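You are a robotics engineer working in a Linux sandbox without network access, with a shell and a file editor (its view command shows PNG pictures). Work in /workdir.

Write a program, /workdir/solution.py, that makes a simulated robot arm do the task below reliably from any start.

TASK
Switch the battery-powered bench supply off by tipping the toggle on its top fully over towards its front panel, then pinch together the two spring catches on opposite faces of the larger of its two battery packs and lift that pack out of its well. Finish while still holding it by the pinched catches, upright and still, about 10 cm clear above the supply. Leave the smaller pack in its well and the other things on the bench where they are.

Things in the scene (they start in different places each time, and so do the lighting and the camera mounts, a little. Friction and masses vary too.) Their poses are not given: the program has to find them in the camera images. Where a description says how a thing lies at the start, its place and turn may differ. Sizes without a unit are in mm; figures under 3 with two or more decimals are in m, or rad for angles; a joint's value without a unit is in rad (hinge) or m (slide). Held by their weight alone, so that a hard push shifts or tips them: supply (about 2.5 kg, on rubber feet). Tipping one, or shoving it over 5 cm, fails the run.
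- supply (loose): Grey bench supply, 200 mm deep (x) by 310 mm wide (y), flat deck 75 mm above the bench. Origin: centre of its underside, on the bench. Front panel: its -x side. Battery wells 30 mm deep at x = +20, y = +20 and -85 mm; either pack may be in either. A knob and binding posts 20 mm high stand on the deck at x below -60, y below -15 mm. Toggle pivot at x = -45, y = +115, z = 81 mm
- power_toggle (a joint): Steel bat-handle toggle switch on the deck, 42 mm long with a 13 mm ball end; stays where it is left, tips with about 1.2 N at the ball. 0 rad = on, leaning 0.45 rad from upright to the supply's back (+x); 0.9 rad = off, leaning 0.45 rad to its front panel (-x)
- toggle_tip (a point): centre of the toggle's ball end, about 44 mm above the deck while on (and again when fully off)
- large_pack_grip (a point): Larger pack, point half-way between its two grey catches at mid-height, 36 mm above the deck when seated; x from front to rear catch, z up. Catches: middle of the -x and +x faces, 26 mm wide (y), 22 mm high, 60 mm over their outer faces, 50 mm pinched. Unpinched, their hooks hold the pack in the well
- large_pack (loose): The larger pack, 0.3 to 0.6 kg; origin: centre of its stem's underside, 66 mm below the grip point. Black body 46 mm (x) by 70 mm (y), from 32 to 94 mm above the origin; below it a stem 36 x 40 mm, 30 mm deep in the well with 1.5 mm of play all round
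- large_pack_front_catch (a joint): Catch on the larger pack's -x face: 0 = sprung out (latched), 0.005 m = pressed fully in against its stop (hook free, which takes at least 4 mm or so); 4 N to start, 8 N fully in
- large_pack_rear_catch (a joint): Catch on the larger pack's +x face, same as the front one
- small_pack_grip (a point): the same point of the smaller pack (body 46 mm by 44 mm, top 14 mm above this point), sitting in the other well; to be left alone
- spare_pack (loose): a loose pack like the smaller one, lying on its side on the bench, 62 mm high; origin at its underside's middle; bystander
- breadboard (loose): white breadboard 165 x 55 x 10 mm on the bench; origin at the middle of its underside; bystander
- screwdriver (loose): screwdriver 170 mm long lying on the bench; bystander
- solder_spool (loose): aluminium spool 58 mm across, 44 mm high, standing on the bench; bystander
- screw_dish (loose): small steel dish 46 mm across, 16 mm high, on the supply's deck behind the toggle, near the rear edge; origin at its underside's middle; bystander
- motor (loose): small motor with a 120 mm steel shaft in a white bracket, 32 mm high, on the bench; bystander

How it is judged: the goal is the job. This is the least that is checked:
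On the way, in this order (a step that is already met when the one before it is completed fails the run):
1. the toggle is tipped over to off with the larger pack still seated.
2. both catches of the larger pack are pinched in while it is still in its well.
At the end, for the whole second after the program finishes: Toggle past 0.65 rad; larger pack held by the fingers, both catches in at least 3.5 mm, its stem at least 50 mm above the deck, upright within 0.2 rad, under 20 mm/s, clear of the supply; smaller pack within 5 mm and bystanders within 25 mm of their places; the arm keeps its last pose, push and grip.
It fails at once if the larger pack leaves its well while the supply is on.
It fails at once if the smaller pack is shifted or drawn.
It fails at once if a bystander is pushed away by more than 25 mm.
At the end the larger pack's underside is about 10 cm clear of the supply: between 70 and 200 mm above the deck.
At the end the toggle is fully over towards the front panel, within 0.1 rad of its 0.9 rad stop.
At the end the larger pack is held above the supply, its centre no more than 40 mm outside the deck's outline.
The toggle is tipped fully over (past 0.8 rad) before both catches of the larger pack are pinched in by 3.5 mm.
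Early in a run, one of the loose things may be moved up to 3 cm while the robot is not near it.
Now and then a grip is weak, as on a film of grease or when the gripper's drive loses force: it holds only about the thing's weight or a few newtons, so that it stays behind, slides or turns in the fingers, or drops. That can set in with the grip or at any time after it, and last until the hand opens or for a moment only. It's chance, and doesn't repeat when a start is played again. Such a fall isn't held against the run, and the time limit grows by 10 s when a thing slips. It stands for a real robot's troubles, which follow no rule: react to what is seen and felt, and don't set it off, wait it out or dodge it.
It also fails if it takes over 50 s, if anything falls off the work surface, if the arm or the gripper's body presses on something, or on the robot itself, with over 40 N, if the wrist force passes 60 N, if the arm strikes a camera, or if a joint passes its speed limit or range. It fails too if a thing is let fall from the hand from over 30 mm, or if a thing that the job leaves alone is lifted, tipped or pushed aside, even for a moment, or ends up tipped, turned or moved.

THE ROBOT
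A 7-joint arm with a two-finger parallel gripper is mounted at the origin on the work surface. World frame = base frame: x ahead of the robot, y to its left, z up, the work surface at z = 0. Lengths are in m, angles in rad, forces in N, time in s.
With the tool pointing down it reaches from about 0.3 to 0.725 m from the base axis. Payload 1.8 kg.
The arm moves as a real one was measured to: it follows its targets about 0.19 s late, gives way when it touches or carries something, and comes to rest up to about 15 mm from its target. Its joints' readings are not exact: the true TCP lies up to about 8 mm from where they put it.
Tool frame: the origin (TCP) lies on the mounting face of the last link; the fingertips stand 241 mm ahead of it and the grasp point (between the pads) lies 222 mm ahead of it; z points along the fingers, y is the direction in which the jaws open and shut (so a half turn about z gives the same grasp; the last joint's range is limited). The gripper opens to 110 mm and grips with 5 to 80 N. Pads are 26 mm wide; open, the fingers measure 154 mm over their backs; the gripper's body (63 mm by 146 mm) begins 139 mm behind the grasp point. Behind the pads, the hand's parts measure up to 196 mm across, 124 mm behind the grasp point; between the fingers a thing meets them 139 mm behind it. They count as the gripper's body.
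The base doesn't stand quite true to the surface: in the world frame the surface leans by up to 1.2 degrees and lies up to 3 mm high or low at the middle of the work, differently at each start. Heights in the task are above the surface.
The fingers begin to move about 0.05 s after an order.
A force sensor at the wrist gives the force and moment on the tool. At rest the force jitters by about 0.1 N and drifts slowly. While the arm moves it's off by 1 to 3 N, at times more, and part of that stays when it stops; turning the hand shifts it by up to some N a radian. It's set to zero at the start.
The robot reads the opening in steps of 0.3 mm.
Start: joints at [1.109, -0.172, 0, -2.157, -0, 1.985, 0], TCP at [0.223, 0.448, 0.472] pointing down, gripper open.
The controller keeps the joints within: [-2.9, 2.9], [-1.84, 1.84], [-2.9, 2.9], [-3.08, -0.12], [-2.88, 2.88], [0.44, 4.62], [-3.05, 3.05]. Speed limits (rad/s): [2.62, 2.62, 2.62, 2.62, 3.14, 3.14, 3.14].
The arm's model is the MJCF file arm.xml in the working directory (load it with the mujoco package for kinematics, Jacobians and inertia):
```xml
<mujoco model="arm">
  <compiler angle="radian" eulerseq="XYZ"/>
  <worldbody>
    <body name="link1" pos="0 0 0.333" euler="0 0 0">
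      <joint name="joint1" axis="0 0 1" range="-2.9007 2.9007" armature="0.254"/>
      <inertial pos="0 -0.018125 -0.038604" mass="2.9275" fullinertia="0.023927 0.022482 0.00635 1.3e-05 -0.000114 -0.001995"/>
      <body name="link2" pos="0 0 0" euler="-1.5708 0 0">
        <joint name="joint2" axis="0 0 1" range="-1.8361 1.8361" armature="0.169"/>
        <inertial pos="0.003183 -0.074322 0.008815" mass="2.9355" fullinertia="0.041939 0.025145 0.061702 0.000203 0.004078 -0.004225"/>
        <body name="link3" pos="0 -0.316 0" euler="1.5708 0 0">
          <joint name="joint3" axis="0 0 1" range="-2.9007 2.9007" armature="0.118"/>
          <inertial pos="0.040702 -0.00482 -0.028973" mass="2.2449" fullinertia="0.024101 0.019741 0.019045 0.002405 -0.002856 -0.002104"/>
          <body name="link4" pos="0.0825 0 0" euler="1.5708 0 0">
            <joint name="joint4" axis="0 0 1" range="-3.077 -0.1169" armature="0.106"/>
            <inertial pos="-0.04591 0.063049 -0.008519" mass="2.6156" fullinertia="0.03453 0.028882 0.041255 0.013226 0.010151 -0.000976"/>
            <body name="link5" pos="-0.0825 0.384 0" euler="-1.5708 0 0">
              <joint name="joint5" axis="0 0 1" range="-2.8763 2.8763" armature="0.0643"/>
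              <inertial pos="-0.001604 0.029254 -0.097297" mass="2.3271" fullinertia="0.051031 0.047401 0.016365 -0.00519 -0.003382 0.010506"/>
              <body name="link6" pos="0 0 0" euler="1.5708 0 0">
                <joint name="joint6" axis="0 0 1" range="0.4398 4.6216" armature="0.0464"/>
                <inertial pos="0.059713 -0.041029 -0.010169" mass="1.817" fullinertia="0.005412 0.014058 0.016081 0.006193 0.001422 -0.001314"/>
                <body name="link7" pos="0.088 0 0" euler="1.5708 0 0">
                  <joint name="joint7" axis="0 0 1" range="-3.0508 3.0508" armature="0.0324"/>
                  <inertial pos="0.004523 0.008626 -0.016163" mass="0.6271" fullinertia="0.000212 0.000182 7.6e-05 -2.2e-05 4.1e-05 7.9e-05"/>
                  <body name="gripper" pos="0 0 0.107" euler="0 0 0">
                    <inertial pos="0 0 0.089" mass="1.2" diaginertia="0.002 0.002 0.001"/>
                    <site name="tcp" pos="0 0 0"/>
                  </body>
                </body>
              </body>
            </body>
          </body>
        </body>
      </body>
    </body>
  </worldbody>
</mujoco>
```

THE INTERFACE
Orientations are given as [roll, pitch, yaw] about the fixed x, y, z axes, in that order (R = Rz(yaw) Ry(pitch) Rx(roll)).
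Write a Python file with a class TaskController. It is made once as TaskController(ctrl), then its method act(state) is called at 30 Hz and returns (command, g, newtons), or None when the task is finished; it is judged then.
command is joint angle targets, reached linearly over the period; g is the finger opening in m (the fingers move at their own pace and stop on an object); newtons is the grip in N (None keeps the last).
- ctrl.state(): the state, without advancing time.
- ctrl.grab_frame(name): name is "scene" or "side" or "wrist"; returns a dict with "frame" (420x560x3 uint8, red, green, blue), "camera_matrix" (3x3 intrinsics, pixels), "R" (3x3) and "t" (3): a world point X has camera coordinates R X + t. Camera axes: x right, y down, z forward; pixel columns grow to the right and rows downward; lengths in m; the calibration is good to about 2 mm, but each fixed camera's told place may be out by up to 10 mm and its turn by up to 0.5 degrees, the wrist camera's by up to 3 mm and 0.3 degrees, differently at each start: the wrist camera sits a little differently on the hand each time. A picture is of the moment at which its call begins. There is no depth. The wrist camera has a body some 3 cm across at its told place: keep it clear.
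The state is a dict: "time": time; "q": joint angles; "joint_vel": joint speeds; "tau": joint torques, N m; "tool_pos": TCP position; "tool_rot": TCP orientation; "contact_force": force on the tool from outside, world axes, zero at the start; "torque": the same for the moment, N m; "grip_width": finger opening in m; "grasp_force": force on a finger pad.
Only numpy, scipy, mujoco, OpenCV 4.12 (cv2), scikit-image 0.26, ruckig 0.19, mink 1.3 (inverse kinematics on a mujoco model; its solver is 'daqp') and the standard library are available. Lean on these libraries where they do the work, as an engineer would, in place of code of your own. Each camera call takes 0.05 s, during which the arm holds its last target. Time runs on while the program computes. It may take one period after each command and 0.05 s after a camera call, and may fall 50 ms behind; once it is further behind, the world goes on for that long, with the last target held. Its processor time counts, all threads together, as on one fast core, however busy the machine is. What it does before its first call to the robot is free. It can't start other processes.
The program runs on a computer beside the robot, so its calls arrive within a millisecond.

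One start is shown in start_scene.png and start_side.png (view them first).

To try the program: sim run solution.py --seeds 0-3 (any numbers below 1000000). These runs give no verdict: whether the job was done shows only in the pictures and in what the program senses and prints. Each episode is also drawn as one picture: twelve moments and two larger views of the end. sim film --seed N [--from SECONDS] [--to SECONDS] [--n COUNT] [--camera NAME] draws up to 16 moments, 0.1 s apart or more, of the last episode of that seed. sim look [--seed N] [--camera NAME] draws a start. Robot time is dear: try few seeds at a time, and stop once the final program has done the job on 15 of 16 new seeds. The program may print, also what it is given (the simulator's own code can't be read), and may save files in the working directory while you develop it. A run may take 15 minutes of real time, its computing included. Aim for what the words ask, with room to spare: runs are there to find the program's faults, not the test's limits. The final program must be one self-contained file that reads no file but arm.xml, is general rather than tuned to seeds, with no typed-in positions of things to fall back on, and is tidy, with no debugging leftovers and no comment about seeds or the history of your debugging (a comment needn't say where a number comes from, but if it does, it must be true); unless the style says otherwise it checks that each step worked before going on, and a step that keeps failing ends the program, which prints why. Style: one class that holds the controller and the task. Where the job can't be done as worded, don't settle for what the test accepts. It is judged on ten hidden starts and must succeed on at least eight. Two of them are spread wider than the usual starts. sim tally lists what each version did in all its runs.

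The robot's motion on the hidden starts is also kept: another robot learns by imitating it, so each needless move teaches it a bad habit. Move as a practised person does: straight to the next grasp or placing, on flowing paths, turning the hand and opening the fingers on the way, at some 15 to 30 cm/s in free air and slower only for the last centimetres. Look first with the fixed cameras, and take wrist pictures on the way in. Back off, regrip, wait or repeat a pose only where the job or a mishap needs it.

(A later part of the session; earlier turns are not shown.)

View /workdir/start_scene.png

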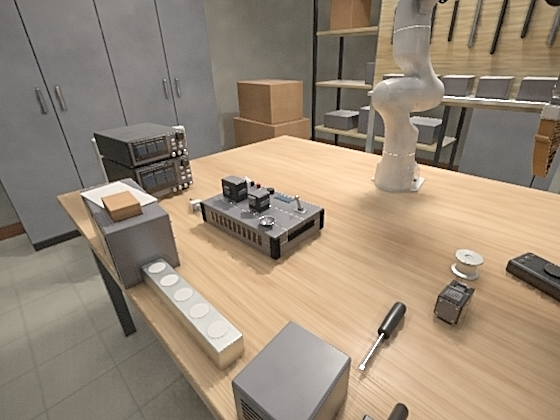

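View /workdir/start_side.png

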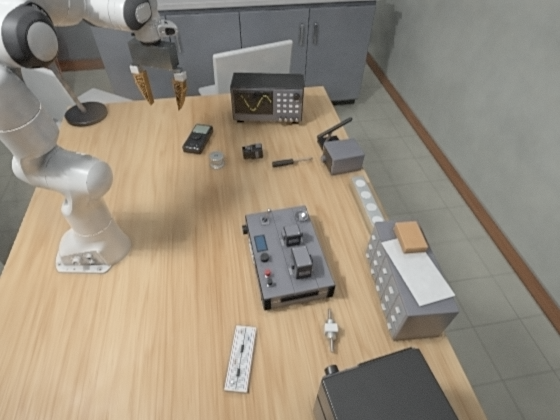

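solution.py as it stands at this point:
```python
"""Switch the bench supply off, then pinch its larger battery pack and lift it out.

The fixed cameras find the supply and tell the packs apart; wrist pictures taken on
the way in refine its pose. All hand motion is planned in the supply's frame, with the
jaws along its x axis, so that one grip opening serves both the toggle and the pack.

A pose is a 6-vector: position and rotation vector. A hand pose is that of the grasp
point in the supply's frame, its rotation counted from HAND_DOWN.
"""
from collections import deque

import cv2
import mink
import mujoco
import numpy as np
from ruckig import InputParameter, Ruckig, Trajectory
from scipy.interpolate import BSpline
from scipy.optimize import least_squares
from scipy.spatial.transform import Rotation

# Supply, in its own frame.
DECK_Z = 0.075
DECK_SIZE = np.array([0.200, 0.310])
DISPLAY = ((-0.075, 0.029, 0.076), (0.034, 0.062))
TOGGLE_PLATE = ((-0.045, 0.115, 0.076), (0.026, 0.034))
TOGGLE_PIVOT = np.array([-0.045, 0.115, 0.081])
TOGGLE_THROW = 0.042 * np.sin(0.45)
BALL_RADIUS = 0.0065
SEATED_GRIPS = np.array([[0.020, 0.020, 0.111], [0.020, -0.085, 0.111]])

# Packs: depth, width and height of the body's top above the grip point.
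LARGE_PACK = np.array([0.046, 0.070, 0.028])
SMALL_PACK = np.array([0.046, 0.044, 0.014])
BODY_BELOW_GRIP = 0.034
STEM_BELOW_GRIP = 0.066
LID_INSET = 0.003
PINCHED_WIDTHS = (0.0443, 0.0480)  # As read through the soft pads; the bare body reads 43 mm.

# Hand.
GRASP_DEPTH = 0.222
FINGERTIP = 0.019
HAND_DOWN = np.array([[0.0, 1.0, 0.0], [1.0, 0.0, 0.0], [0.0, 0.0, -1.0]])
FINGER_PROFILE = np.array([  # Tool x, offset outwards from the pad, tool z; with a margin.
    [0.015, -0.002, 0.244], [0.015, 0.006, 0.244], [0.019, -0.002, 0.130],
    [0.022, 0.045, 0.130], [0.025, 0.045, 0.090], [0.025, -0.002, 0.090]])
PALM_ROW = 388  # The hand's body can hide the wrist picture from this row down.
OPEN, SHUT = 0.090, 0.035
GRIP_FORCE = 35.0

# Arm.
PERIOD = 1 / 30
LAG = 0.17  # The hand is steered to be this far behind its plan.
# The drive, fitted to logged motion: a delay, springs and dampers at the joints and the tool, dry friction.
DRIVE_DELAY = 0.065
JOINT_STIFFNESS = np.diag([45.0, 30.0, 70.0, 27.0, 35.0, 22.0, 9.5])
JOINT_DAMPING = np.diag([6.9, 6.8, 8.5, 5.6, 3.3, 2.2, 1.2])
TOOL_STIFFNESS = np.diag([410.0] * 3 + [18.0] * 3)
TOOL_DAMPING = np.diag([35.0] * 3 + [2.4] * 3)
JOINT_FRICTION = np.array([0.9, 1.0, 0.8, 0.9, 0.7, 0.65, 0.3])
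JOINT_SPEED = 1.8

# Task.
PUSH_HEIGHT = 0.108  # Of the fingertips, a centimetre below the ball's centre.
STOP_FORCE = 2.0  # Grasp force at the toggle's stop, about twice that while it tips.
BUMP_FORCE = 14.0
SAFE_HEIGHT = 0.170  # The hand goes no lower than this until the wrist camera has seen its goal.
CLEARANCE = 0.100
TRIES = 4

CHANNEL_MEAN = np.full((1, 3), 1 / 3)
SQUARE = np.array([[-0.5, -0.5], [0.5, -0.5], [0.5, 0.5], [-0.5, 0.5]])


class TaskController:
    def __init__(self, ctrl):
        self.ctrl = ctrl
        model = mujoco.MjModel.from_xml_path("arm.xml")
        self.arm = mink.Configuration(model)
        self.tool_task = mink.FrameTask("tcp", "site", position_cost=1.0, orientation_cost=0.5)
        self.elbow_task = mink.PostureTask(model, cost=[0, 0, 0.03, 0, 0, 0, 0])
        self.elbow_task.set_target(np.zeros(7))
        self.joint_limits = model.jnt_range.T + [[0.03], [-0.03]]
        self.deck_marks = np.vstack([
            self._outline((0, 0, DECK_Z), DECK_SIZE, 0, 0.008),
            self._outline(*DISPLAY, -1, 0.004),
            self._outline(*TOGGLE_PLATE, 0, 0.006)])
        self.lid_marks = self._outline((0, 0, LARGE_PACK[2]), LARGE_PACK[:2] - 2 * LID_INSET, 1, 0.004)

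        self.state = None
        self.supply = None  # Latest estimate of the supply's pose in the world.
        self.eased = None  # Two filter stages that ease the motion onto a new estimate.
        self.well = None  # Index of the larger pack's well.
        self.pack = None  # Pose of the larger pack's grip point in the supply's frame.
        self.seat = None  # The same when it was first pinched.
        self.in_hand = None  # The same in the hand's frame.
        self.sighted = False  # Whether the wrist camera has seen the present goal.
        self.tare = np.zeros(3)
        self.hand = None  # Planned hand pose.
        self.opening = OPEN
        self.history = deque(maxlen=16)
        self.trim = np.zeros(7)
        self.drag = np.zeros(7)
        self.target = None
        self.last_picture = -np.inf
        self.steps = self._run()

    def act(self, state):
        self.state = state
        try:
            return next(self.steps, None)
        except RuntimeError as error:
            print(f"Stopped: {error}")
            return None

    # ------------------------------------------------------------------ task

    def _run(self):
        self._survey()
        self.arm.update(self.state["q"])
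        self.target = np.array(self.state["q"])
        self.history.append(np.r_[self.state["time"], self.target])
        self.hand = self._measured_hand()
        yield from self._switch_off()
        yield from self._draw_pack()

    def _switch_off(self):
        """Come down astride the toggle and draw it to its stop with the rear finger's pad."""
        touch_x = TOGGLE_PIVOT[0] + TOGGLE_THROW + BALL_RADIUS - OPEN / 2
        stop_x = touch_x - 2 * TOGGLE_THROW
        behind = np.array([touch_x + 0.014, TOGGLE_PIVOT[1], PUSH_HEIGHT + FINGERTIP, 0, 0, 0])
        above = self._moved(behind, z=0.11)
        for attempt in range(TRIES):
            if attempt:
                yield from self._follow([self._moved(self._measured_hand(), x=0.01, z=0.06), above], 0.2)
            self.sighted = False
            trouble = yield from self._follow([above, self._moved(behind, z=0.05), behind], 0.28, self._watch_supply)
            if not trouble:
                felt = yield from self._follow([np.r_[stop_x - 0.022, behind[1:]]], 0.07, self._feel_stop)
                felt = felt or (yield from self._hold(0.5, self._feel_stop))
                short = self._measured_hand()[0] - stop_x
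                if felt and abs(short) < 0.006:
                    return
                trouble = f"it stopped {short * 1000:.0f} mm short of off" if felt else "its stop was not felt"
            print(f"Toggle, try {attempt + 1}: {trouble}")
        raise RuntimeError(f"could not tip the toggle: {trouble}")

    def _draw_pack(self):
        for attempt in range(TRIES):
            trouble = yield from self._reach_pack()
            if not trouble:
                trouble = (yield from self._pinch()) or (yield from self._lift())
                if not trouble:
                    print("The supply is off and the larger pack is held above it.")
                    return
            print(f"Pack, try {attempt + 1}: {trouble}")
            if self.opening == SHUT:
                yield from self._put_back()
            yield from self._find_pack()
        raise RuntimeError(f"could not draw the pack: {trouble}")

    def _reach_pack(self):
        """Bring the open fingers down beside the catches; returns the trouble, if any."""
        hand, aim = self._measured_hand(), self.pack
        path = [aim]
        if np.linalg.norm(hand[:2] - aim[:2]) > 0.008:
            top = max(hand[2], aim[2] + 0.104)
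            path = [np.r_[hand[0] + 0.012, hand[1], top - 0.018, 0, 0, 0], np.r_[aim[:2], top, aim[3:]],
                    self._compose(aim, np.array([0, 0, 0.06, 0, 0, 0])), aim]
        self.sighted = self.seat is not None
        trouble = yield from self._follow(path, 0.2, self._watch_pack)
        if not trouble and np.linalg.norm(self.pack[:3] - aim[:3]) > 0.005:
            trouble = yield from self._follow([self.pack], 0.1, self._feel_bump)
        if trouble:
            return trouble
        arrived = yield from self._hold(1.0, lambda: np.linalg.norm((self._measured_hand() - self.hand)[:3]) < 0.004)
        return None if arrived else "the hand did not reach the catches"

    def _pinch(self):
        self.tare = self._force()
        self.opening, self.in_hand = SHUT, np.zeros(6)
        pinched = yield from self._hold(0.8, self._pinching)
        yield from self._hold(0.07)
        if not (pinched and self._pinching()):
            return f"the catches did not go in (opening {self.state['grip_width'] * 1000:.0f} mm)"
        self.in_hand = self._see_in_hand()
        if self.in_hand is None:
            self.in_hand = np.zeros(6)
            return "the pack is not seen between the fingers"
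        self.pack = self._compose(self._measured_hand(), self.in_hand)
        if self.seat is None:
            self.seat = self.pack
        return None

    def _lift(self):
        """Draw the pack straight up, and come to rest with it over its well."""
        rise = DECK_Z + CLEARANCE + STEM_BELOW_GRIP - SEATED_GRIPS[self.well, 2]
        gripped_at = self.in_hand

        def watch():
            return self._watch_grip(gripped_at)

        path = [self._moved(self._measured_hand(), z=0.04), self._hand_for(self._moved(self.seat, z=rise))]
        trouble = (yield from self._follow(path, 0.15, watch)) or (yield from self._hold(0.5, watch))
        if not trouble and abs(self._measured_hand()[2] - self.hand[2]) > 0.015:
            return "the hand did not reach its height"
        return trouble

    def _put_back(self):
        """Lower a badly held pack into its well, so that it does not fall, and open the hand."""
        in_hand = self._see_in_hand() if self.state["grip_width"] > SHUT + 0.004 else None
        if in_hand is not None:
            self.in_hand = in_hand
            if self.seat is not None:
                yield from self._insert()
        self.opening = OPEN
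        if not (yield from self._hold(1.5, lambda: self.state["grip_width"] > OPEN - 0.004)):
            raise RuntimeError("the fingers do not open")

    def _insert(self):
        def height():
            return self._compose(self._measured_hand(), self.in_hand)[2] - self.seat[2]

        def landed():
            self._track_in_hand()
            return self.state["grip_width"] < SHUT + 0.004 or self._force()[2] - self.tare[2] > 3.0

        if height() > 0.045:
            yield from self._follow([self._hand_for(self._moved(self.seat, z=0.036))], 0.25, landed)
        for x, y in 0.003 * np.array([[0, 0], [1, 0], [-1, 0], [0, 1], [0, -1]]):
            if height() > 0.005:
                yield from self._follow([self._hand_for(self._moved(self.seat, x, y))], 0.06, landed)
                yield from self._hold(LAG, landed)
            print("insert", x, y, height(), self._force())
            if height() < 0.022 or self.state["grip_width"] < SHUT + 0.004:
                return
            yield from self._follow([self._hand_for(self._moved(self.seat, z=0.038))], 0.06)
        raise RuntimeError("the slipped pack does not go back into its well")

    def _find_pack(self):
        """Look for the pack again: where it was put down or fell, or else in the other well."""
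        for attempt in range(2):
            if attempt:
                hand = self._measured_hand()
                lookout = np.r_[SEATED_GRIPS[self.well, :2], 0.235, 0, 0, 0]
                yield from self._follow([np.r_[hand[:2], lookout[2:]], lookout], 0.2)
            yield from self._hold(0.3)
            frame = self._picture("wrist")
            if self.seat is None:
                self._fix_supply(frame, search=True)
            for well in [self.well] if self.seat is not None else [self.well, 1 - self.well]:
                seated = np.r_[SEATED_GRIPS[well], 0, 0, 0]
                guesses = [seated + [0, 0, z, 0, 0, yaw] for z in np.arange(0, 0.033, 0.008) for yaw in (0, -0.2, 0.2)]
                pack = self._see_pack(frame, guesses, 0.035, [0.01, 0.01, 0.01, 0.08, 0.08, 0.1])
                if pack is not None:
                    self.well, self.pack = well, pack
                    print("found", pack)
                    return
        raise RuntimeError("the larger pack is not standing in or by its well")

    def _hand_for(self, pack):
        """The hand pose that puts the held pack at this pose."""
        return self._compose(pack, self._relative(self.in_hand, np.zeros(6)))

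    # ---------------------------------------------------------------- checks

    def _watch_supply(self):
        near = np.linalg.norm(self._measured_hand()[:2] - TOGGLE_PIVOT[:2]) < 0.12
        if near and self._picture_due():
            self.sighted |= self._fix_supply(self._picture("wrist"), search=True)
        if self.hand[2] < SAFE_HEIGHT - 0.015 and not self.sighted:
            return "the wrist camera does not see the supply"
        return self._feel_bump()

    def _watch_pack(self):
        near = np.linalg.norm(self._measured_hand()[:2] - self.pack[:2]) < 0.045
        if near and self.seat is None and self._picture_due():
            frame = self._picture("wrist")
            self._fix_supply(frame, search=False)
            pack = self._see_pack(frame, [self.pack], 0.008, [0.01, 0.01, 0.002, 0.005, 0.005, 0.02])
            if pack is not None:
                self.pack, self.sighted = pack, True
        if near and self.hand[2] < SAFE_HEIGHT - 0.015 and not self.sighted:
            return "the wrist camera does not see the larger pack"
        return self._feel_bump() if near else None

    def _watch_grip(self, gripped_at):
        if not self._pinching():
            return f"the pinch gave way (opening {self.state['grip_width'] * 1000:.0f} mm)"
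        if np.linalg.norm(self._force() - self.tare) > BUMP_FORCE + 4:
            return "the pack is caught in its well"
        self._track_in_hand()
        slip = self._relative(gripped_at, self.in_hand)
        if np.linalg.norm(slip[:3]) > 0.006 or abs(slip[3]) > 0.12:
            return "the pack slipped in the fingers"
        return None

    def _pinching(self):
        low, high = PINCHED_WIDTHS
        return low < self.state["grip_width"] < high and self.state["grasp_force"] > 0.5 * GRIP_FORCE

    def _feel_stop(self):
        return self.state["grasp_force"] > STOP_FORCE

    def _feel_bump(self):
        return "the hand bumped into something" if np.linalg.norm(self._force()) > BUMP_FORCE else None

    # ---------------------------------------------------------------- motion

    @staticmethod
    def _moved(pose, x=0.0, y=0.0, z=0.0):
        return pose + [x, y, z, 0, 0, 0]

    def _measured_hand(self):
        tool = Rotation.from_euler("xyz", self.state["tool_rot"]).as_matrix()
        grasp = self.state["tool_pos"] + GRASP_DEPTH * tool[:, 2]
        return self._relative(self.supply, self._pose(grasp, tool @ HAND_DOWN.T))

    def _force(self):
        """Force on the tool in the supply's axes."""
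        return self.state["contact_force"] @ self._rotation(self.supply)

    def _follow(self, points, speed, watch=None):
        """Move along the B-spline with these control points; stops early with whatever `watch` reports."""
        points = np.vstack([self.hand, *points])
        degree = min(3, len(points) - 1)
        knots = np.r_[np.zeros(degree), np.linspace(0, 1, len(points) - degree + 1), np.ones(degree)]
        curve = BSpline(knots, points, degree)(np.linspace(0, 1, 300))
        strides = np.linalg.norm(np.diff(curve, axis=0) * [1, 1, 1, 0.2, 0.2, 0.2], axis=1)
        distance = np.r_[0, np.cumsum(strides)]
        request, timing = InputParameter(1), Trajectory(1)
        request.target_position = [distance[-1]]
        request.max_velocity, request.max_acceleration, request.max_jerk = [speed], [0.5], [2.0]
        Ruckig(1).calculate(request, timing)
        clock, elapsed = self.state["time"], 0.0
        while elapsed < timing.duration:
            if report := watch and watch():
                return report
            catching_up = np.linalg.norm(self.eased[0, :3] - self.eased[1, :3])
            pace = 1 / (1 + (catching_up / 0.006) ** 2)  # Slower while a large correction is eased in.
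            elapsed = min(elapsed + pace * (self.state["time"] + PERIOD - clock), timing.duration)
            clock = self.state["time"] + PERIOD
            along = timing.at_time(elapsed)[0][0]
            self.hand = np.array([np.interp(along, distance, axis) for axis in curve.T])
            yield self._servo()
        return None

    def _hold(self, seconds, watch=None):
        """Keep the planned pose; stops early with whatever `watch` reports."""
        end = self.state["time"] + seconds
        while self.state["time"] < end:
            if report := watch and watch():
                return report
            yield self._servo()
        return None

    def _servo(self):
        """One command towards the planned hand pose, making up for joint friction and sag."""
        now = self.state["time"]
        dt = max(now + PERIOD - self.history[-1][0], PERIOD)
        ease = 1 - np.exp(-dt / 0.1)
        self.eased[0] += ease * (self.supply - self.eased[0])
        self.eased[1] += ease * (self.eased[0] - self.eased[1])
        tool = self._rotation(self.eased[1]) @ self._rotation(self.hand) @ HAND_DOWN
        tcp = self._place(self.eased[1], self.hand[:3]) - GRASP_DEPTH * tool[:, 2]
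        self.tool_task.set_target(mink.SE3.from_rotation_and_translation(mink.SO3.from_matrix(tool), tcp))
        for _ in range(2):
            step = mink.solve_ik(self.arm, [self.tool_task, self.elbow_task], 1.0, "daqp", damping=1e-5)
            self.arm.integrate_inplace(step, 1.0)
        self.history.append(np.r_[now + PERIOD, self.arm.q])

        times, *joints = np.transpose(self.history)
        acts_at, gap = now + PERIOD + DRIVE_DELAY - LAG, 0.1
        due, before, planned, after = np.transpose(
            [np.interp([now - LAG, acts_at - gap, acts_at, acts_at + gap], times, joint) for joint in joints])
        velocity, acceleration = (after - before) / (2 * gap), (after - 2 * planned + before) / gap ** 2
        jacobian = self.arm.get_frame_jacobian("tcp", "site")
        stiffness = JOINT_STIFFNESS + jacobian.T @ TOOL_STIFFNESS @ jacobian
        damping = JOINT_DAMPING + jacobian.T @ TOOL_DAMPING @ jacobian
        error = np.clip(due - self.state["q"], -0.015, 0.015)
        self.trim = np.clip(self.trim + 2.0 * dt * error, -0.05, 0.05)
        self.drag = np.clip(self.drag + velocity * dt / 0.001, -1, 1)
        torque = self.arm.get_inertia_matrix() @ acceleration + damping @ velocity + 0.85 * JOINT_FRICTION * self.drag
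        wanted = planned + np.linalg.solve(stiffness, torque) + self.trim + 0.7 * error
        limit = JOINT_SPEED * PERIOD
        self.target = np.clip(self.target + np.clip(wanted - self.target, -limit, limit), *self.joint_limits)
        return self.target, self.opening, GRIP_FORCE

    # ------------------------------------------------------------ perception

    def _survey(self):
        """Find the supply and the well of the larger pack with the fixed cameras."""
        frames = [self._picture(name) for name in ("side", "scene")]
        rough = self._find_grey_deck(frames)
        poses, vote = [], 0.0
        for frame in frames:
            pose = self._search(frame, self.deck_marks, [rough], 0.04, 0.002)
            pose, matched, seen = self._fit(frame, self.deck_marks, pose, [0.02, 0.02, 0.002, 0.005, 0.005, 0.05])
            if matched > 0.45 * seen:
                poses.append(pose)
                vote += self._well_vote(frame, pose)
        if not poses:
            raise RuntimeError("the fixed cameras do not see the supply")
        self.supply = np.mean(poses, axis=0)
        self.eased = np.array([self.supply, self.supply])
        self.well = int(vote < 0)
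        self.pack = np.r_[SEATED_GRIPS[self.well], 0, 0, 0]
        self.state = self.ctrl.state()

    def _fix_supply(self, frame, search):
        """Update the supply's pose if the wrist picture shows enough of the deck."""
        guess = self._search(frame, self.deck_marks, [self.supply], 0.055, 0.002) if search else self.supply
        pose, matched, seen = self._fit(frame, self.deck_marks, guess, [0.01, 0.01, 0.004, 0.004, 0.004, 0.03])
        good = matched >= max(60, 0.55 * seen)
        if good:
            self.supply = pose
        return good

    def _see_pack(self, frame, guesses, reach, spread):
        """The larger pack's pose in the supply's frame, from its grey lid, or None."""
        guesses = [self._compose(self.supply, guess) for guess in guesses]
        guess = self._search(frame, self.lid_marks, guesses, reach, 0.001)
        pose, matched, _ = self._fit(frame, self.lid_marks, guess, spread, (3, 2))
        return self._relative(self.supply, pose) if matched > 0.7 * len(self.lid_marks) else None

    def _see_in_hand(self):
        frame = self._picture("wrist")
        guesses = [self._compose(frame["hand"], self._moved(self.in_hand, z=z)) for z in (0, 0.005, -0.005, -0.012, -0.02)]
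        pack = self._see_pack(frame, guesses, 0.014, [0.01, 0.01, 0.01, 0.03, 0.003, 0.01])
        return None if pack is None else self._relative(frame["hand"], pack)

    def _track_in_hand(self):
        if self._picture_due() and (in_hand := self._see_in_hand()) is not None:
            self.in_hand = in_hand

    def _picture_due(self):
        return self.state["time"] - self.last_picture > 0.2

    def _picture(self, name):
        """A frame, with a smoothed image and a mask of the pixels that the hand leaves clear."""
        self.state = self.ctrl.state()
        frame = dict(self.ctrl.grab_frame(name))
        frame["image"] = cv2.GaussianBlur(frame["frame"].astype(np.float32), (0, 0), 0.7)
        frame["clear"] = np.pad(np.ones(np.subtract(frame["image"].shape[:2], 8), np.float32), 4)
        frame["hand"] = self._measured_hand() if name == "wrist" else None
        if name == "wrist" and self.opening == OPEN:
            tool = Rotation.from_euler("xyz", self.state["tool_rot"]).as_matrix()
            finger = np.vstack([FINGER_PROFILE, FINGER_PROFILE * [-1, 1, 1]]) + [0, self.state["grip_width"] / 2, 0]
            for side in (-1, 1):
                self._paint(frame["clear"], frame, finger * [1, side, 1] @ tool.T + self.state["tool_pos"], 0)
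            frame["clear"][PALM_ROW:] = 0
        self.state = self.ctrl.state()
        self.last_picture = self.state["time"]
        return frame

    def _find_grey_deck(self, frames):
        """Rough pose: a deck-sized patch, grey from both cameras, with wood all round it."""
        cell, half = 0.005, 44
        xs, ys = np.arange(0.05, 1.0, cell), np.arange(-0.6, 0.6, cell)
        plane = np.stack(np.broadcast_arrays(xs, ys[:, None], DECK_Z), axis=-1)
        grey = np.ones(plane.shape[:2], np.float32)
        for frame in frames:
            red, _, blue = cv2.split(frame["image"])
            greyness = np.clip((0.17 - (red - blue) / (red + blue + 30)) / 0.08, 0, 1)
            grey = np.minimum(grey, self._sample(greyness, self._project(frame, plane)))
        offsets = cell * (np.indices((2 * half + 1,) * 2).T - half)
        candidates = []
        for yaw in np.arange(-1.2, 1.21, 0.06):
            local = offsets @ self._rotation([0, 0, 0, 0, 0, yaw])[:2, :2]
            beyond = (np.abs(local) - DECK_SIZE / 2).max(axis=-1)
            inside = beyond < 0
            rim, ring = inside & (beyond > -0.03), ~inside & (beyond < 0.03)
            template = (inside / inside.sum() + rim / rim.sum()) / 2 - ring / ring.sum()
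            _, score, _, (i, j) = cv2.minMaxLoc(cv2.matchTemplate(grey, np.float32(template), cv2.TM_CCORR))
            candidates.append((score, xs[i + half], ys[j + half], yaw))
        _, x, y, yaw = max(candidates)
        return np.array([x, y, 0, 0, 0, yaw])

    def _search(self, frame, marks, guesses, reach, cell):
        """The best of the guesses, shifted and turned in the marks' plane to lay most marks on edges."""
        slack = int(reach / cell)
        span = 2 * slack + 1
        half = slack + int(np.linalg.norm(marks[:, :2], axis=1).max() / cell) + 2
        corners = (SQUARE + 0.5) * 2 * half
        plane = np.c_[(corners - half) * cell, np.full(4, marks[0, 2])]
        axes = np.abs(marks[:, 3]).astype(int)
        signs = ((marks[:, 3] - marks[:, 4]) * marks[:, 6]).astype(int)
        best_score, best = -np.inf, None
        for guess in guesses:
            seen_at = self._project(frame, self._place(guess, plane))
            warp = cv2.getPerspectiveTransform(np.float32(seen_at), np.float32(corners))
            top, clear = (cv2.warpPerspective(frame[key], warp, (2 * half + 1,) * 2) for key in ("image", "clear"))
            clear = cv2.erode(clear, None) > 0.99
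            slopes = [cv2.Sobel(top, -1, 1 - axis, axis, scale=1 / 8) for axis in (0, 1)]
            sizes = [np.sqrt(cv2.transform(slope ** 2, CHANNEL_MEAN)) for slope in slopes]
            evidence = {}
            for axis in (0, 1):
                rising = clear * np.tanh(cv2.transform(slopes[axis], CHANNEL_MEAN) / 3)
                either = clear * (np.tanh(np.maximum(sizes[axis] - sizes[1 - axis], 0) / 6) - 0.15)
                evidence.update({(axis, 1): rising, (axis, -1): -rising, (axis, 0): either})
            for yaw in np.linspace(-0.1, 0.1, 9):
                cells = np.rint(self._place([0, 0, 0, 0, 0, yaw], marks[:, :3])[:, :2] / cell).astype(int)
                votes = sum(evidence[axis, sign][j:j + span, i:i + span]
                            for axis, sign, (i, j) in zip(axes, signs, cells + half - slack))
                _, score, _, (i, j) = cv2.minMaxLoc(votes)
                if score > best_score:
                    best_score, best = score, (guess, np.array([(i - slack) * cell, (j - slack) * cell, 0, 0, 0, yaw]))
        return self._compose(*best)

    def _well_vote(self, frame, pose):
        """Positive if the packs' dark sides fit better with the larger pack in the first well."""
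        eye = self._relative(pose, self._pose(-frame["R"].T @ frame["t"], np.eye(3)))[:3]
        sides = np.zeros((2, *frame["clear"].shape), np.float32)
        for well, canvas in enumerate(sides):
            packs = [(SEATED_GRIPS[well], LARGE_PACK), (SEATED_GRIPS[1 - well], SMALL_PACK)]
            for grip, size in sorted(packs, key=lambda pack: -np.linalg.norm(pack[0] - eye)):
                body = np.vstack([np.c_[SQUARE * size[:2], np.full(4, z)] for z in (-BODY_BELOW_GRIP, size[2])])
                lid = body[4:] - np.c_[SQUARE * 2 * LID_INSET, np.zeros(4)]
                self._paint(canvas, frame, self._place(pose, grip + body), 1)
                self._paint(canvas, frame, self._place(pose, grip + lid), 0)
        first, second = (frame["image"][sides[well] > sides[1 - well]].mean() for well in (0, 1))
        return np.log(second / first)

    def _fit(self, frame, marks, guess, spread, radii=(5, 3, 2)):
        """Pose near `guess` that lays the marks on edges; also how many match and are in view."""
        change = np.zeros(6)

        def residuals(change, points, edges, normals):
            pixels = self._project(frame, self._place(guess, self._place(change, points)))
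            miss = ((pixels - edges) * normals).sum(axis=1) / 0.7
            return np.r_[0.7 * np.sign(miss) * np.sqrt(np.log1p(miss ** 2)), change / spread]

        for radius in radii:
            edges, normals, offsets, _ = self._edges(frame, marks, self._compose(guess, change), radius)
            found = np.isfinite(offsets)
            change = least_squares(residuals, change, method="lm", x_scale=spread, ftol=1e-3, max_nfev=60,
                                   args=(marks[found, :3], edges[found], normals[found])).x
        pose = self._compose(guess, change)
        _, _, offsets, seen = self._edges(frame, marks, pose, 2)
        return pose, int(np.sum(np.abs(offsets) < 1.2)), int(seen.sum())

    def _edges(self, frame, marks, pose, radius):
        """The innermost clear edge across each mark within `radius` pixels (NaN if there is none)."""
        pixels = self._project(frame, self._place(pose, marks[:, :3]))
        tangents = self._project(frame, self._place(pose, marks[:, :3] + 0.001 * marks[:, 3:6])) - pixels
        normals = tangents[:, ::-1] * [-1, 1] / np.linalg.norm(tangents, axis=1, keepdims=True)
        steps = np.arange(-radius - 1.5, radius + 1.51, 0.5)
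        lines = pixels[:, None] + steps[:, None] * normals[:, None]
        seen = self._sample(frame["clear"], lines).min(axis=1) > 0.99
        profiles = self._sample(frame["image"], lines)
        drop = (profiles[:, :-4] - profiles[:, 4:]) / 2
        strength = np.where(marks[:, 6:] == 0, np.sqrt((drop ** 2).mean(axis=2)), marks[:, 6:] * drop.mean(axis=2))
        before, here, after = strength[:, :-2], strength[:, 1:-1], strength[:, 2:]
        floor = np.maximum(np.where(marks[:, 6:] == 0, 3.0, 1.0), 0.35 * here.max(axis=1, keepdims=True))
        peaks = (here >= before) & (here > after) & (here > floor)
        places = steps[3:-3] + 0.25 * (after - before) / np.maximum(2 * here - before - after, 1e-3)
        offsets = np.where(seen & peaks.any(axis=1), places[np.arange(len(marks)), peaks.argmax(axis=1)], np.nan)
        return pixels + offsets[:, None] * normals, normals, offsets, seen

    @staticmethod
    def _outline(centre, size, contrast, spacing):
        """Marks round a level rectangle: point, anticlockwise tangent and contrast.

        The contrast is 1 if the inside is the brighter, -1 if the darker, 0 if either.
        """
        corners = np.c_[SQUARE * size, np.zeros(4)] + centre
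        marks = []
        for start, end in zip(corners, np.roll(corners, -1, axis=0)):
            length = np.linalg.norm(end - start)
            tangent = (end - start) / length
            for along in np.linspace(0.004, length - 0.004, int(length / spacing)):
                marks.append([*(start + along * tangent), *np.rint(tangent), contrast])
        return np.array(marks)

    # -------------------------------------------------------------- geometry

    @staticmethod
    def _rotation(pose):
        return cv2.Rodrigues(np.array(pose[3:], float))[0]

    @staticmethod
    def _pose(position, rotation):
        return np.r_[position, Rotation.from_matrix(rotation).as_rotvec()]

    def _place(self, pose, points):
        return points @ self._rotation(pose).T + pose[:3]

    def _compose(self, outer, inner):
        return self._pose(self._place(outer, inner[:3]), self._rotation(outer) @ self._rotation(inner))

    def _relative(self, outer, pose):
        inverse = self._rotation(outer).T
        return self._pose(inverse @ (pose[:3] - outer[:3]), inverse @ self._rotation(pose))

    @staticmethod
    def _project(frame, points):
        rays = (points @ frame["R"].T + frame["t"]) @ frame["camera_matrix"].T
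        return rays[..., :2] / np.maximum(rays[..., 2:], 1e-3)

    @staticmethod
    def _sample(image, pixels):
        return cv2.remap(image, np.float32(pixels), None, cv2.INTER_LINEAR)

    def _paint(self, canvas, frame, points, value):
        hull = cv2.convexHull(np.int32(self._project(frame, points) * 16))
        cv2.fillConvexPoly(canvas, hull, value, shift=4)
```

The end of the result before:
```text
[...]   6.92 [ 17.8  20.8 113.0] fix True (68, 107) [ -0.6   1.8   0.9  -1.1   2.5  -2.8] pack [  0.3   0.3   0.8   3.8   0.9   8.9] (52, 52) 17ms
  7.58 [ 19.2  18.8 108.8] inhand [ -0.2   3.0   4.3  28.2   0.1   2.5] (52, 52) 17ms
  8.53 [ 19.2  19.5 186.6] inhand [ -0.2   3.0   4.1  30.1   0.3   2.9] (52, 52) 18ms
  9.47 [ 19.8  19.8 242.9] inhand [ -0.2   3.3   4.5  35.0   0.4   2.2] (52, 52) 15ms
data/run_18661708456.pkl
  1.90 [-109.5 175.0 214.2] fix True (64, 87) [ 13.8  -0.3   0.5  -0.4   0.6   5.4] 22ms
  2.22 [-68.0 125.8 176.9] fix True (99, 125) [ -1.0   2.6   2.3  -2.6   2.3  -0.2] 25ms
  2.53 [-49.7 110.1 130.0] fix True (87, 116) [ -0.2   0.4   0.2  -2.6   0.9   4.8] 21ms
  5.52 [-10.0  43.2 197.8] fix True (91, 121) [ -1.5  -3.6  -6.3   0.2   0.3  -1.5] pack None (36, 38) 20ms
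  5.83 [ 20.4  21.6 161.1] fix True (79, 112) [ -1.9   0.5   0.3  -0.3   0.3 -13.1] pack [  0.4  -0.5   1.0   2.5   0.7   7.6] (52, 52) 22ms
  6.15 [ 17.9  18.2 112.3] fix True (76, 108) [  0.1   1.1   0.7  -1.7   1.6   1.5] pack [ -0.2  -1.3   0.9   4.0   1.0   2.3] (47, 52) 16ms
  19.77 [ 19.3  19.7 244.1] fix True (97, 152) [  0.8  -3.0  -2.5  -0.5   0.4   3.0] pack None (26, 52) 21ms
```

```bash
cd /workdir; cat > dev/k1.py <<'E'
import sys; sys.path.insert(0,'.')
import pickle,glob,time,numpy as np,solution as S,cv2
np.set_printoptions(precision=4,suppress=True,linewidth=220)
class C:
    def state(s): return s.st
    def grab_frame(s,n): return s.f
D=[pickle.load(open(fn,'rb')) for fn in sorted(glob.glob('data/run_*'))[2:10]]
for k1,fs in ((0,1),(-.03,1),(-.06,1),(-.1,1),(.03,1),(0,1.02),(0,.98)):
  dz=[];m=[];ih=[]
  for d in D:
    c=C(); T=S.TaskController(c); T.in_hand=np.zeros(6); P=[]; I=[]
    for n,st,f,sup,pack in d['F'][2:12]:
        f=dict(f); K=f['camera_matrix'].copy(); K[0,0]*=fs; K[1,1]*=fs; f['camera_matrix']=K
        if k1: f['frame']=cv2.undistort(f['frame'],K,np.array([k1,0,0,0]))
        c.st,c.f=st,f; T.supply=sup; T.state=st
        if st['grip_width']>.07:
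            T.opening=S.OPEN; fr=T._picture(n); g=T._search(fr,T.deck_marks,[sup],.03,.002); p,a,b=T._fit(fr,T.deck_marks,g,[.01,.01,.01,.02,.02,.03]); m.append(a/b); P.append(T._place(p,np.array([0,.05,.075])))
        else:
            T.opening=S.SHUT; p=T._see_in_hand(); I.append(p)
    dz.append((np.array(P)-np.mean(P,0))[:6]); ih+= [i for i in I if i is not None]
  print(k1,fs,np.mean(m).round(3),np.std(dz,(0,1))*1e3,np.mean(dz,0)[:,1:].T.ravel().round(4)*1e3,np.mean(ih,0)[:4],np.std(ih,0)[3].round(3))
E
python dev/k1.py; python - <<'E'
import pickle,cv2,numpy as np
o=[pickle.load(open('/workdir/data/%s.pkl'%t,'rb'))['F'][k][2]['frame'][180:360,180:310] for t,k in (('run_18575601066',8),('run_18575601066',12),('run_18591077637',8),('run_18594451024',12))]
cv2.imwrite('/workdir/pics/a.png',cv2.resize(np.clip(np.hstack(o)*1.8,0,255).astype('u1'),None,fx=3.5,fy=3.5,interpolation=cv2.INTER_CUBIC)[...,::-1])
E
```

View /workdir/pics/a.png

```text
0 1 0.818 [1.4017 1.3163 2.1948] [ 0.2  1.   1.2 -1.7 -0.8  0.2  2.1  1.8  1.3 -1.8 -1.6 -1.8] [-0.0018  0.0022  0.0035  0.027 ] 0.018
-0.03 1 0.807 [1.5329 1.3986 2.5808] [ 0.6  0.8  1.1 -1.8 -0.6 -0.2  3.5  1.7  1.3 -2.2 -2.4 -1.9] [-0.0018  0.0022  0.0039  0.0246] 0.018
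-0.06 1 0.765 [1.6261 1.3842 2.7286] [-0.4  0.8  1.4 -1.7 -0.4  0.3  2.   1.6  1.4 -2.5 -2.4 -0.1] [-0.0018  0.0021  0.0043  0.0221] 0.014
-0.1 1 0.716 [1.7077 1.3701 3.2308] [-0.4  0.7  1.4 -1.7 -0.4  0.5  0.6  2.9  2.7 -2.4 -0.5 -3.2] [-0.0018  0.002   0.0049  0.0187] 0.012
0.03 1 0.834 [1.339  1.3589 2.1826] [-0.1  1.1  1.6 -1.7 -1.   0.1  1.2  2.1  1.6 -1.4 -1.7 -1.8] [-0.0018  0.0022  0.0029  0.031 ] 0.018
0 1.02 0.828 [1.294  1.5538 2.0466] [-0.1  1.   2.  -2.1 -0.9  0.1  1.   1.5  2.3 -2.7 -1.8 -0.4] [-0.0018  0.0014 -0.0001  0.0298] 0.018
0 0.98 0.795 [1.9167 1.2713 3.4114] [-0.2  0.5  0.6 -1.  -0.3  0.4  3.4  3.4  1.3 -0.6 -3.7 -3.8] [-0.0018  0.003   0.007   0.0296] 0.012
```

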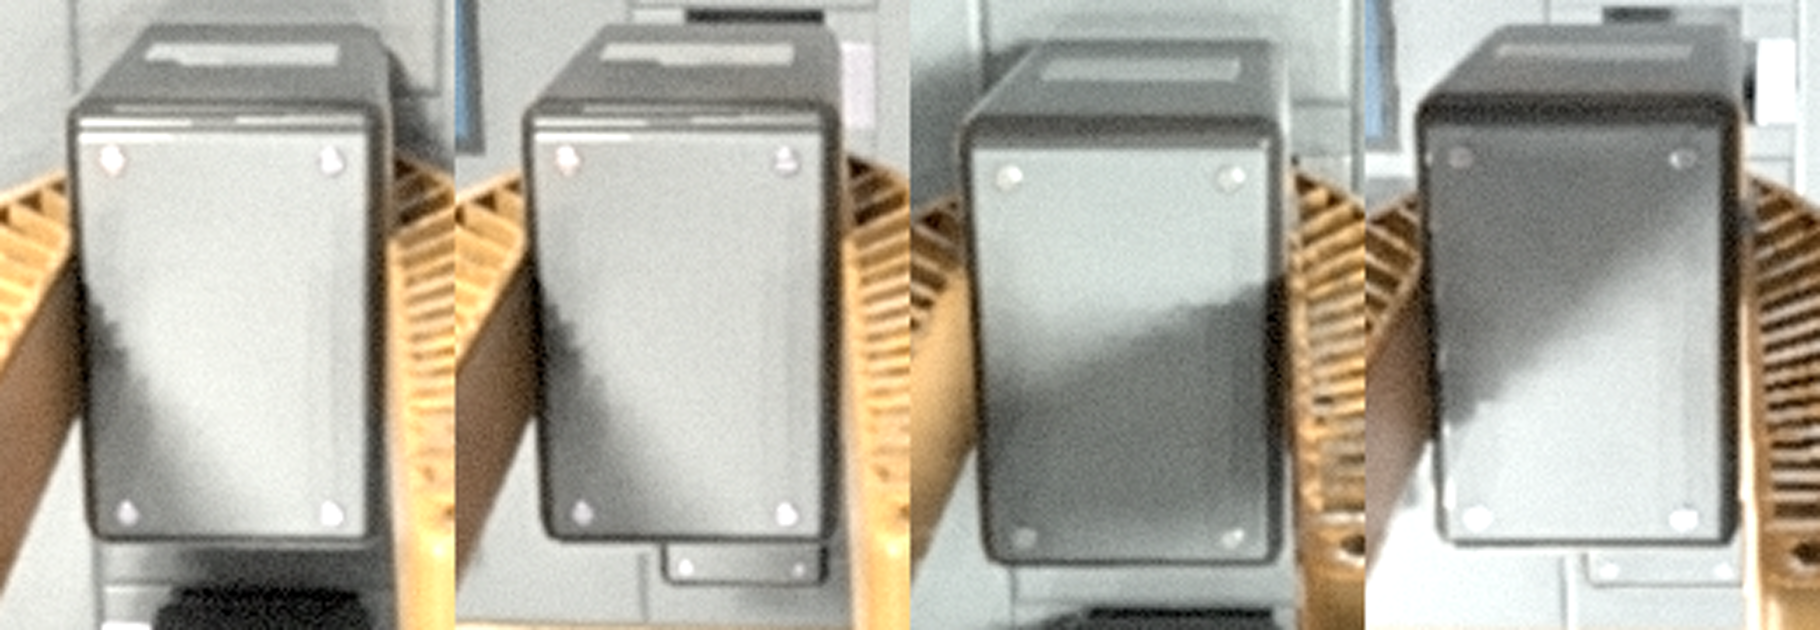

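```bash
cd /workdir; python - <<'E'
s=open('solution.py').read()
def rep(a,b):
    global s
    assert a in s,a
    s=s.replace(a,b)
rep("LID_INSET = 0.003\n","LID_INSET = 0.003\nLARGE_LID = ((0, 0, 0.0295), (0.040, 0.065))\n")
rep("self._outline((0, 0, LARGE_PACK[2]), LARGE_PACK[:2] - 2 * LID_INSET, 1, 0.004)","self._outline(*LARGE_LID, 1, 0.004)")
rep('''        return None if pack is None else self._relative(frame["hand"], pack)
''','''        if pack is None:
            return None
        in_hand = self._relative(frame["hand"], pack)
        if abs(in_hand[3]) < 0.08:  # Too little tilt to measure: level the pack about its lid.
            in_hand[1] -= LARGE_PACK[2] * in_hand[3]
            in_hand[3:] = 0
        return in_hand
''')
open('solution.py','w').write(s)
E
cat > dev/fault.py <<'E'

_B3=TaskController
class TaskController(_B3):
    fs=0
    def act(s,st):
        r=super().act(st)
        if r is None or s.hand is None: return r
        h=s._measured_hand()[2]-.111
        if s.fs==0 and r[1]==SHUT and h>FH: s.fs=1; s.ft=st['time']; print('FAULT',round(s.ft,2),s._measured_hand()[:3])
        if s.fs==1 and (r[1]!=SHUT or st['time']-s.ft>FT): s.fs=2
        if s.fs==1: return r[0],FW,FN
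        return r
E
cat > dev/f.sh <<'E'
#!/bin/bash
# height, duration, width, force, seeds
(cat solution.py; echo "FH,FT,FW,FN=$1,$2,$3,$4"; cat dev/fault.py dev/wrap.py) > flt.py; sim run flt.py --seeds $5 | grep -v '^  printed'
E
chmod +x dev/f.sh; dev/f.sh .12 99 .035 5 20-23;  dev/f.sh .12 .4 .064 5 24-27
```

```text
seed 20: ran (8.59 s, 0.33 s of it while the program computed)
  peaks (forces smoothed over 0.04 s; joint_speed as a share of its limit): {'wrist_N': 9.25, 'joint_speed': 0.27}
    Pack, try 1: the wrist camera does not see the larger pack
    found [ 0.0192  0.0227  0.1141  0.0846  0.002  -0.0138]
    Pack, try 2: the wrist camera does not see the larger pack
    found [ 0.0193  0.0237  0.1142  0.0848 -0.0013 -0.0135]
    Pack, try 3: the wrist camera does not see the larger pack
    found [ 0.0185  0.0232  0.1134  0.0829  0.0161 -0.0139]
    Pack, try 4: the wrist camera does not see the larger pack
    found [ 0.0189  0.0234  0.1138  0.0839  0.01   -0.0189]
    Stopped: could not draw the pack: the wrist camera does not see the larger pack
    run_18954704801 end 7.17
seed 21: ran (8.06 s, 0.31 s of it while the program computed)
  peaks (forces smoothed over 0.04 s; joint_speed as a share of its limit): {'wrist_N': 9.12, 'joint_speed': 0.23}
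    Pack, try 1: the wrist camera does not see the larger pack
    found [0.0203 0.0228 0.1138 0.0861 0.0282 0.0018]
    Pack, try 2: the wrist camera does not see the larger pack
    found [0.0205 0.023  0.114  0.0866 0.0266 0.0034]
    Pack, try 3: the wrist camera does not see the larger pack
    found [0.0207 0.0229 0.1141 0.0887 0.0172 0.0033]
    Pack, try 4: the wrist camera does not see the larger pack
    found [0.0205 0.0229 0.1138 0.0903 0.0252 0.0042]
    Stopped: could not draw the pack: the wrist camera does not see the larger pack
    run_18955805233 end 6.63
seed 22: ran (19.13 s, 0.13 s of it while the program computed)
  peaks (forces smoothed over 0.04 s; joint_speed as a share of its limit): {'wrist_N': 8.54, 'joint_speed': 0.29}
    FAULT 8.32 [ 0.0181 -0.0867  0.2327]
    Pack, try 1: the pinch gave way (opening 60 mm)
    insert 0.0 0.0 0.028686565552303908 [-0.819  -1.8887  2.9199]
    insert 0.003 0.0 0.02790727356277388 [-1.9096 -3.1333  4.751 ]
    insert -0.003 0.0 0.02669109368490534 [-0.9438 -1.9816  2.3464]
    insert 0.0 0.003 0.024580484522946935 [-1.3419 -1.4579  3.1923]
    insert 0.0 -0.003 0.018049133594748093 [-1.1032 -0.9279  2.6547]
    Stopped: the larger pack is not standing in or by its well
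    run_18975322589 end 17.72
seed 23: ran (18.17 s, 0.07 s of it while the program computed)
  peaks (forces smoothed over 0.04 s; joint_speed as a share of its limit): {'wrist_N': 9.51, 'joint_speed': 0.22}
    FAULT 8.43 [ 0.0193 -0.084   0.2321]
    Pack, try 1: the pinch gave way (opening 60 mm)
    insert 0.0 0.0 0.029665488782898486 [-0.899  -1.7174  2.6449]
    insert 0.003 0.0 0.02807739562454087 [-1.204  -1.7095  2.4408]
    insert -0.003 0.0 0.02827561699432088 [-2.137  -1.2945  3.326 ]
    insert 0.0 0.003 0.02875770701130001 [-1.9759 -1.1879  3.0014]
    insert 0.0 -0.003 0.025775824095179672 [-1.9556 -1.1748  2.4396]
    Stopped: the slipped pack does not go back into its well
    run_18975327137 end 16.88
seed 20 drawn, picture: /workdir/pics/film_31_20.png
seed 21 drawn, picture: /workdir/pics/film_31_21.png
seed 22 drawn, picture: /workdir/pics/film_31_22.png
seed 23 drawn, picture: /workdir/pics/film_31_23.png
4 run
seed 24: ran (15.18 s, 0.2 s of it while the program computed)
  peaks (forces smoothed over 0.04 s; joint_speed as a share of its limit): {'wrist_N': 9.29, 'joint_speed': 0.27}
    FAULT 8.19 [ 0.0204 -0.0858  0.2328]
    Pack, try 1: the pinch gave way (opening 60 mm)
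    insert 0.0 0.0 0.11776569642386635 [ 0.0435 -0.1408  0.4903]
    found [ 0.0276 -0.0622  0.1398  0.0273  0.0204  0.0112]
    Pack, try 2: the catches did not go in (opening 35 mm)
    Stopped: the larger pack is not standing in or by its well
    run_19007252642 end 13.76
seed 25: ran (17.32 s, 0.24 s of it while the program computed)
  peaks (forces smoothed over 0.04 s; joint_speed as a share of its limit): {'wrist_N': 39.2, 'joint_speed': 0.26}
    FAULT 8.29 [ 0.0203 -0.0867  0.231 ]
    Pack, try 1: the pinch gave way (opening 60 mm)
    insert 0.0 0.0 0.13749221635182868 [0.1324 0.1694 1.9173]
    insert 0.003 0.0 0.06410949330764619 [-5.0402 -0.1434 25.5377]
    found [ 0.0148 -0.0887  0.1244  0.0452  0.023  -0.001 ]
    Pack, try 2: the hand did not reach the catches
    found [ 0.0175 -0.0882  0.1115 -0.05   -0.021   0.0273]
    Pack, try 3: the hand bumped into something
    found [ 0.0175 -0.088   0.1116 -0.0484 -0.028   0.0235]
    Pack, try 4: the hand bumped into something
    found [ 0.0174 -0.0889  0.1106 -0.0701 -0.0378  0.0326]
    Stopped: could not draw the pack: the hand bumped into something
    run_19009033063 end 15.91
seed 26: ran (8.14 s, 0.33 s of it while the program computed)
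  peaks (forces smoothed over 0.04 s; joint_speed as a share of its limit): {'wrist_N': 8.25, 'joint_speed': 0.26}
    Pack, try 1: the wrist camera does not see the larger pack
    found [ 0.0197  0.0239  0.1132  0.0894  0.0126 -0.0007]
    Pack, try 2: the wrist camera does not see the larger pack
    found [ 0.0194  0.0213  0.1121  0.077   0.0178 -0.0057]
    Pack, try 3: the wrist camera does not see the larger pack
    found [0.0203 0.0233 0.1142 0.0858 0.0103 0.0123]
    Pack, try 4: the wrist camera does not see the larger pack
    found [ 0.0203  0.023   0.1146  0.0849 -0.0012  0.0144]
    Stopped: could not draw the pack: the wrist camera does not see the larger pack
    run_19000409508 end 6.72
seed 27: ran (11.52 s, 0.15 s of it while the program computed)
  peaks (forces smoothed over 0.04 s; joint_speed as a share of its limit): {'wrist_N': 8.16, 'joint_speed': 0.27}
    FAULT 7.88 [ 0.0184 -0.0845  0.2311]
    Pack, try 1: the pinch gave way (opening 60 mm)
    insert 0.0 0.0 0.12225103850787201 [0.3184 0.263  0.9148]
    Stopped: the larger pack is not standing in or by its well
    run_19002593819 end 10.11
seed 24 drawn, picture: /workdir/pics/film_35_24.png
seed 25 drawn, picture: /workdir/pics/film_35_25.png
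seed 26 drawn, picture: /workdir/pics/film_35_26.png
seed 27 drawn, picture: /workdir/pics/film_35_27.png
4 run
```

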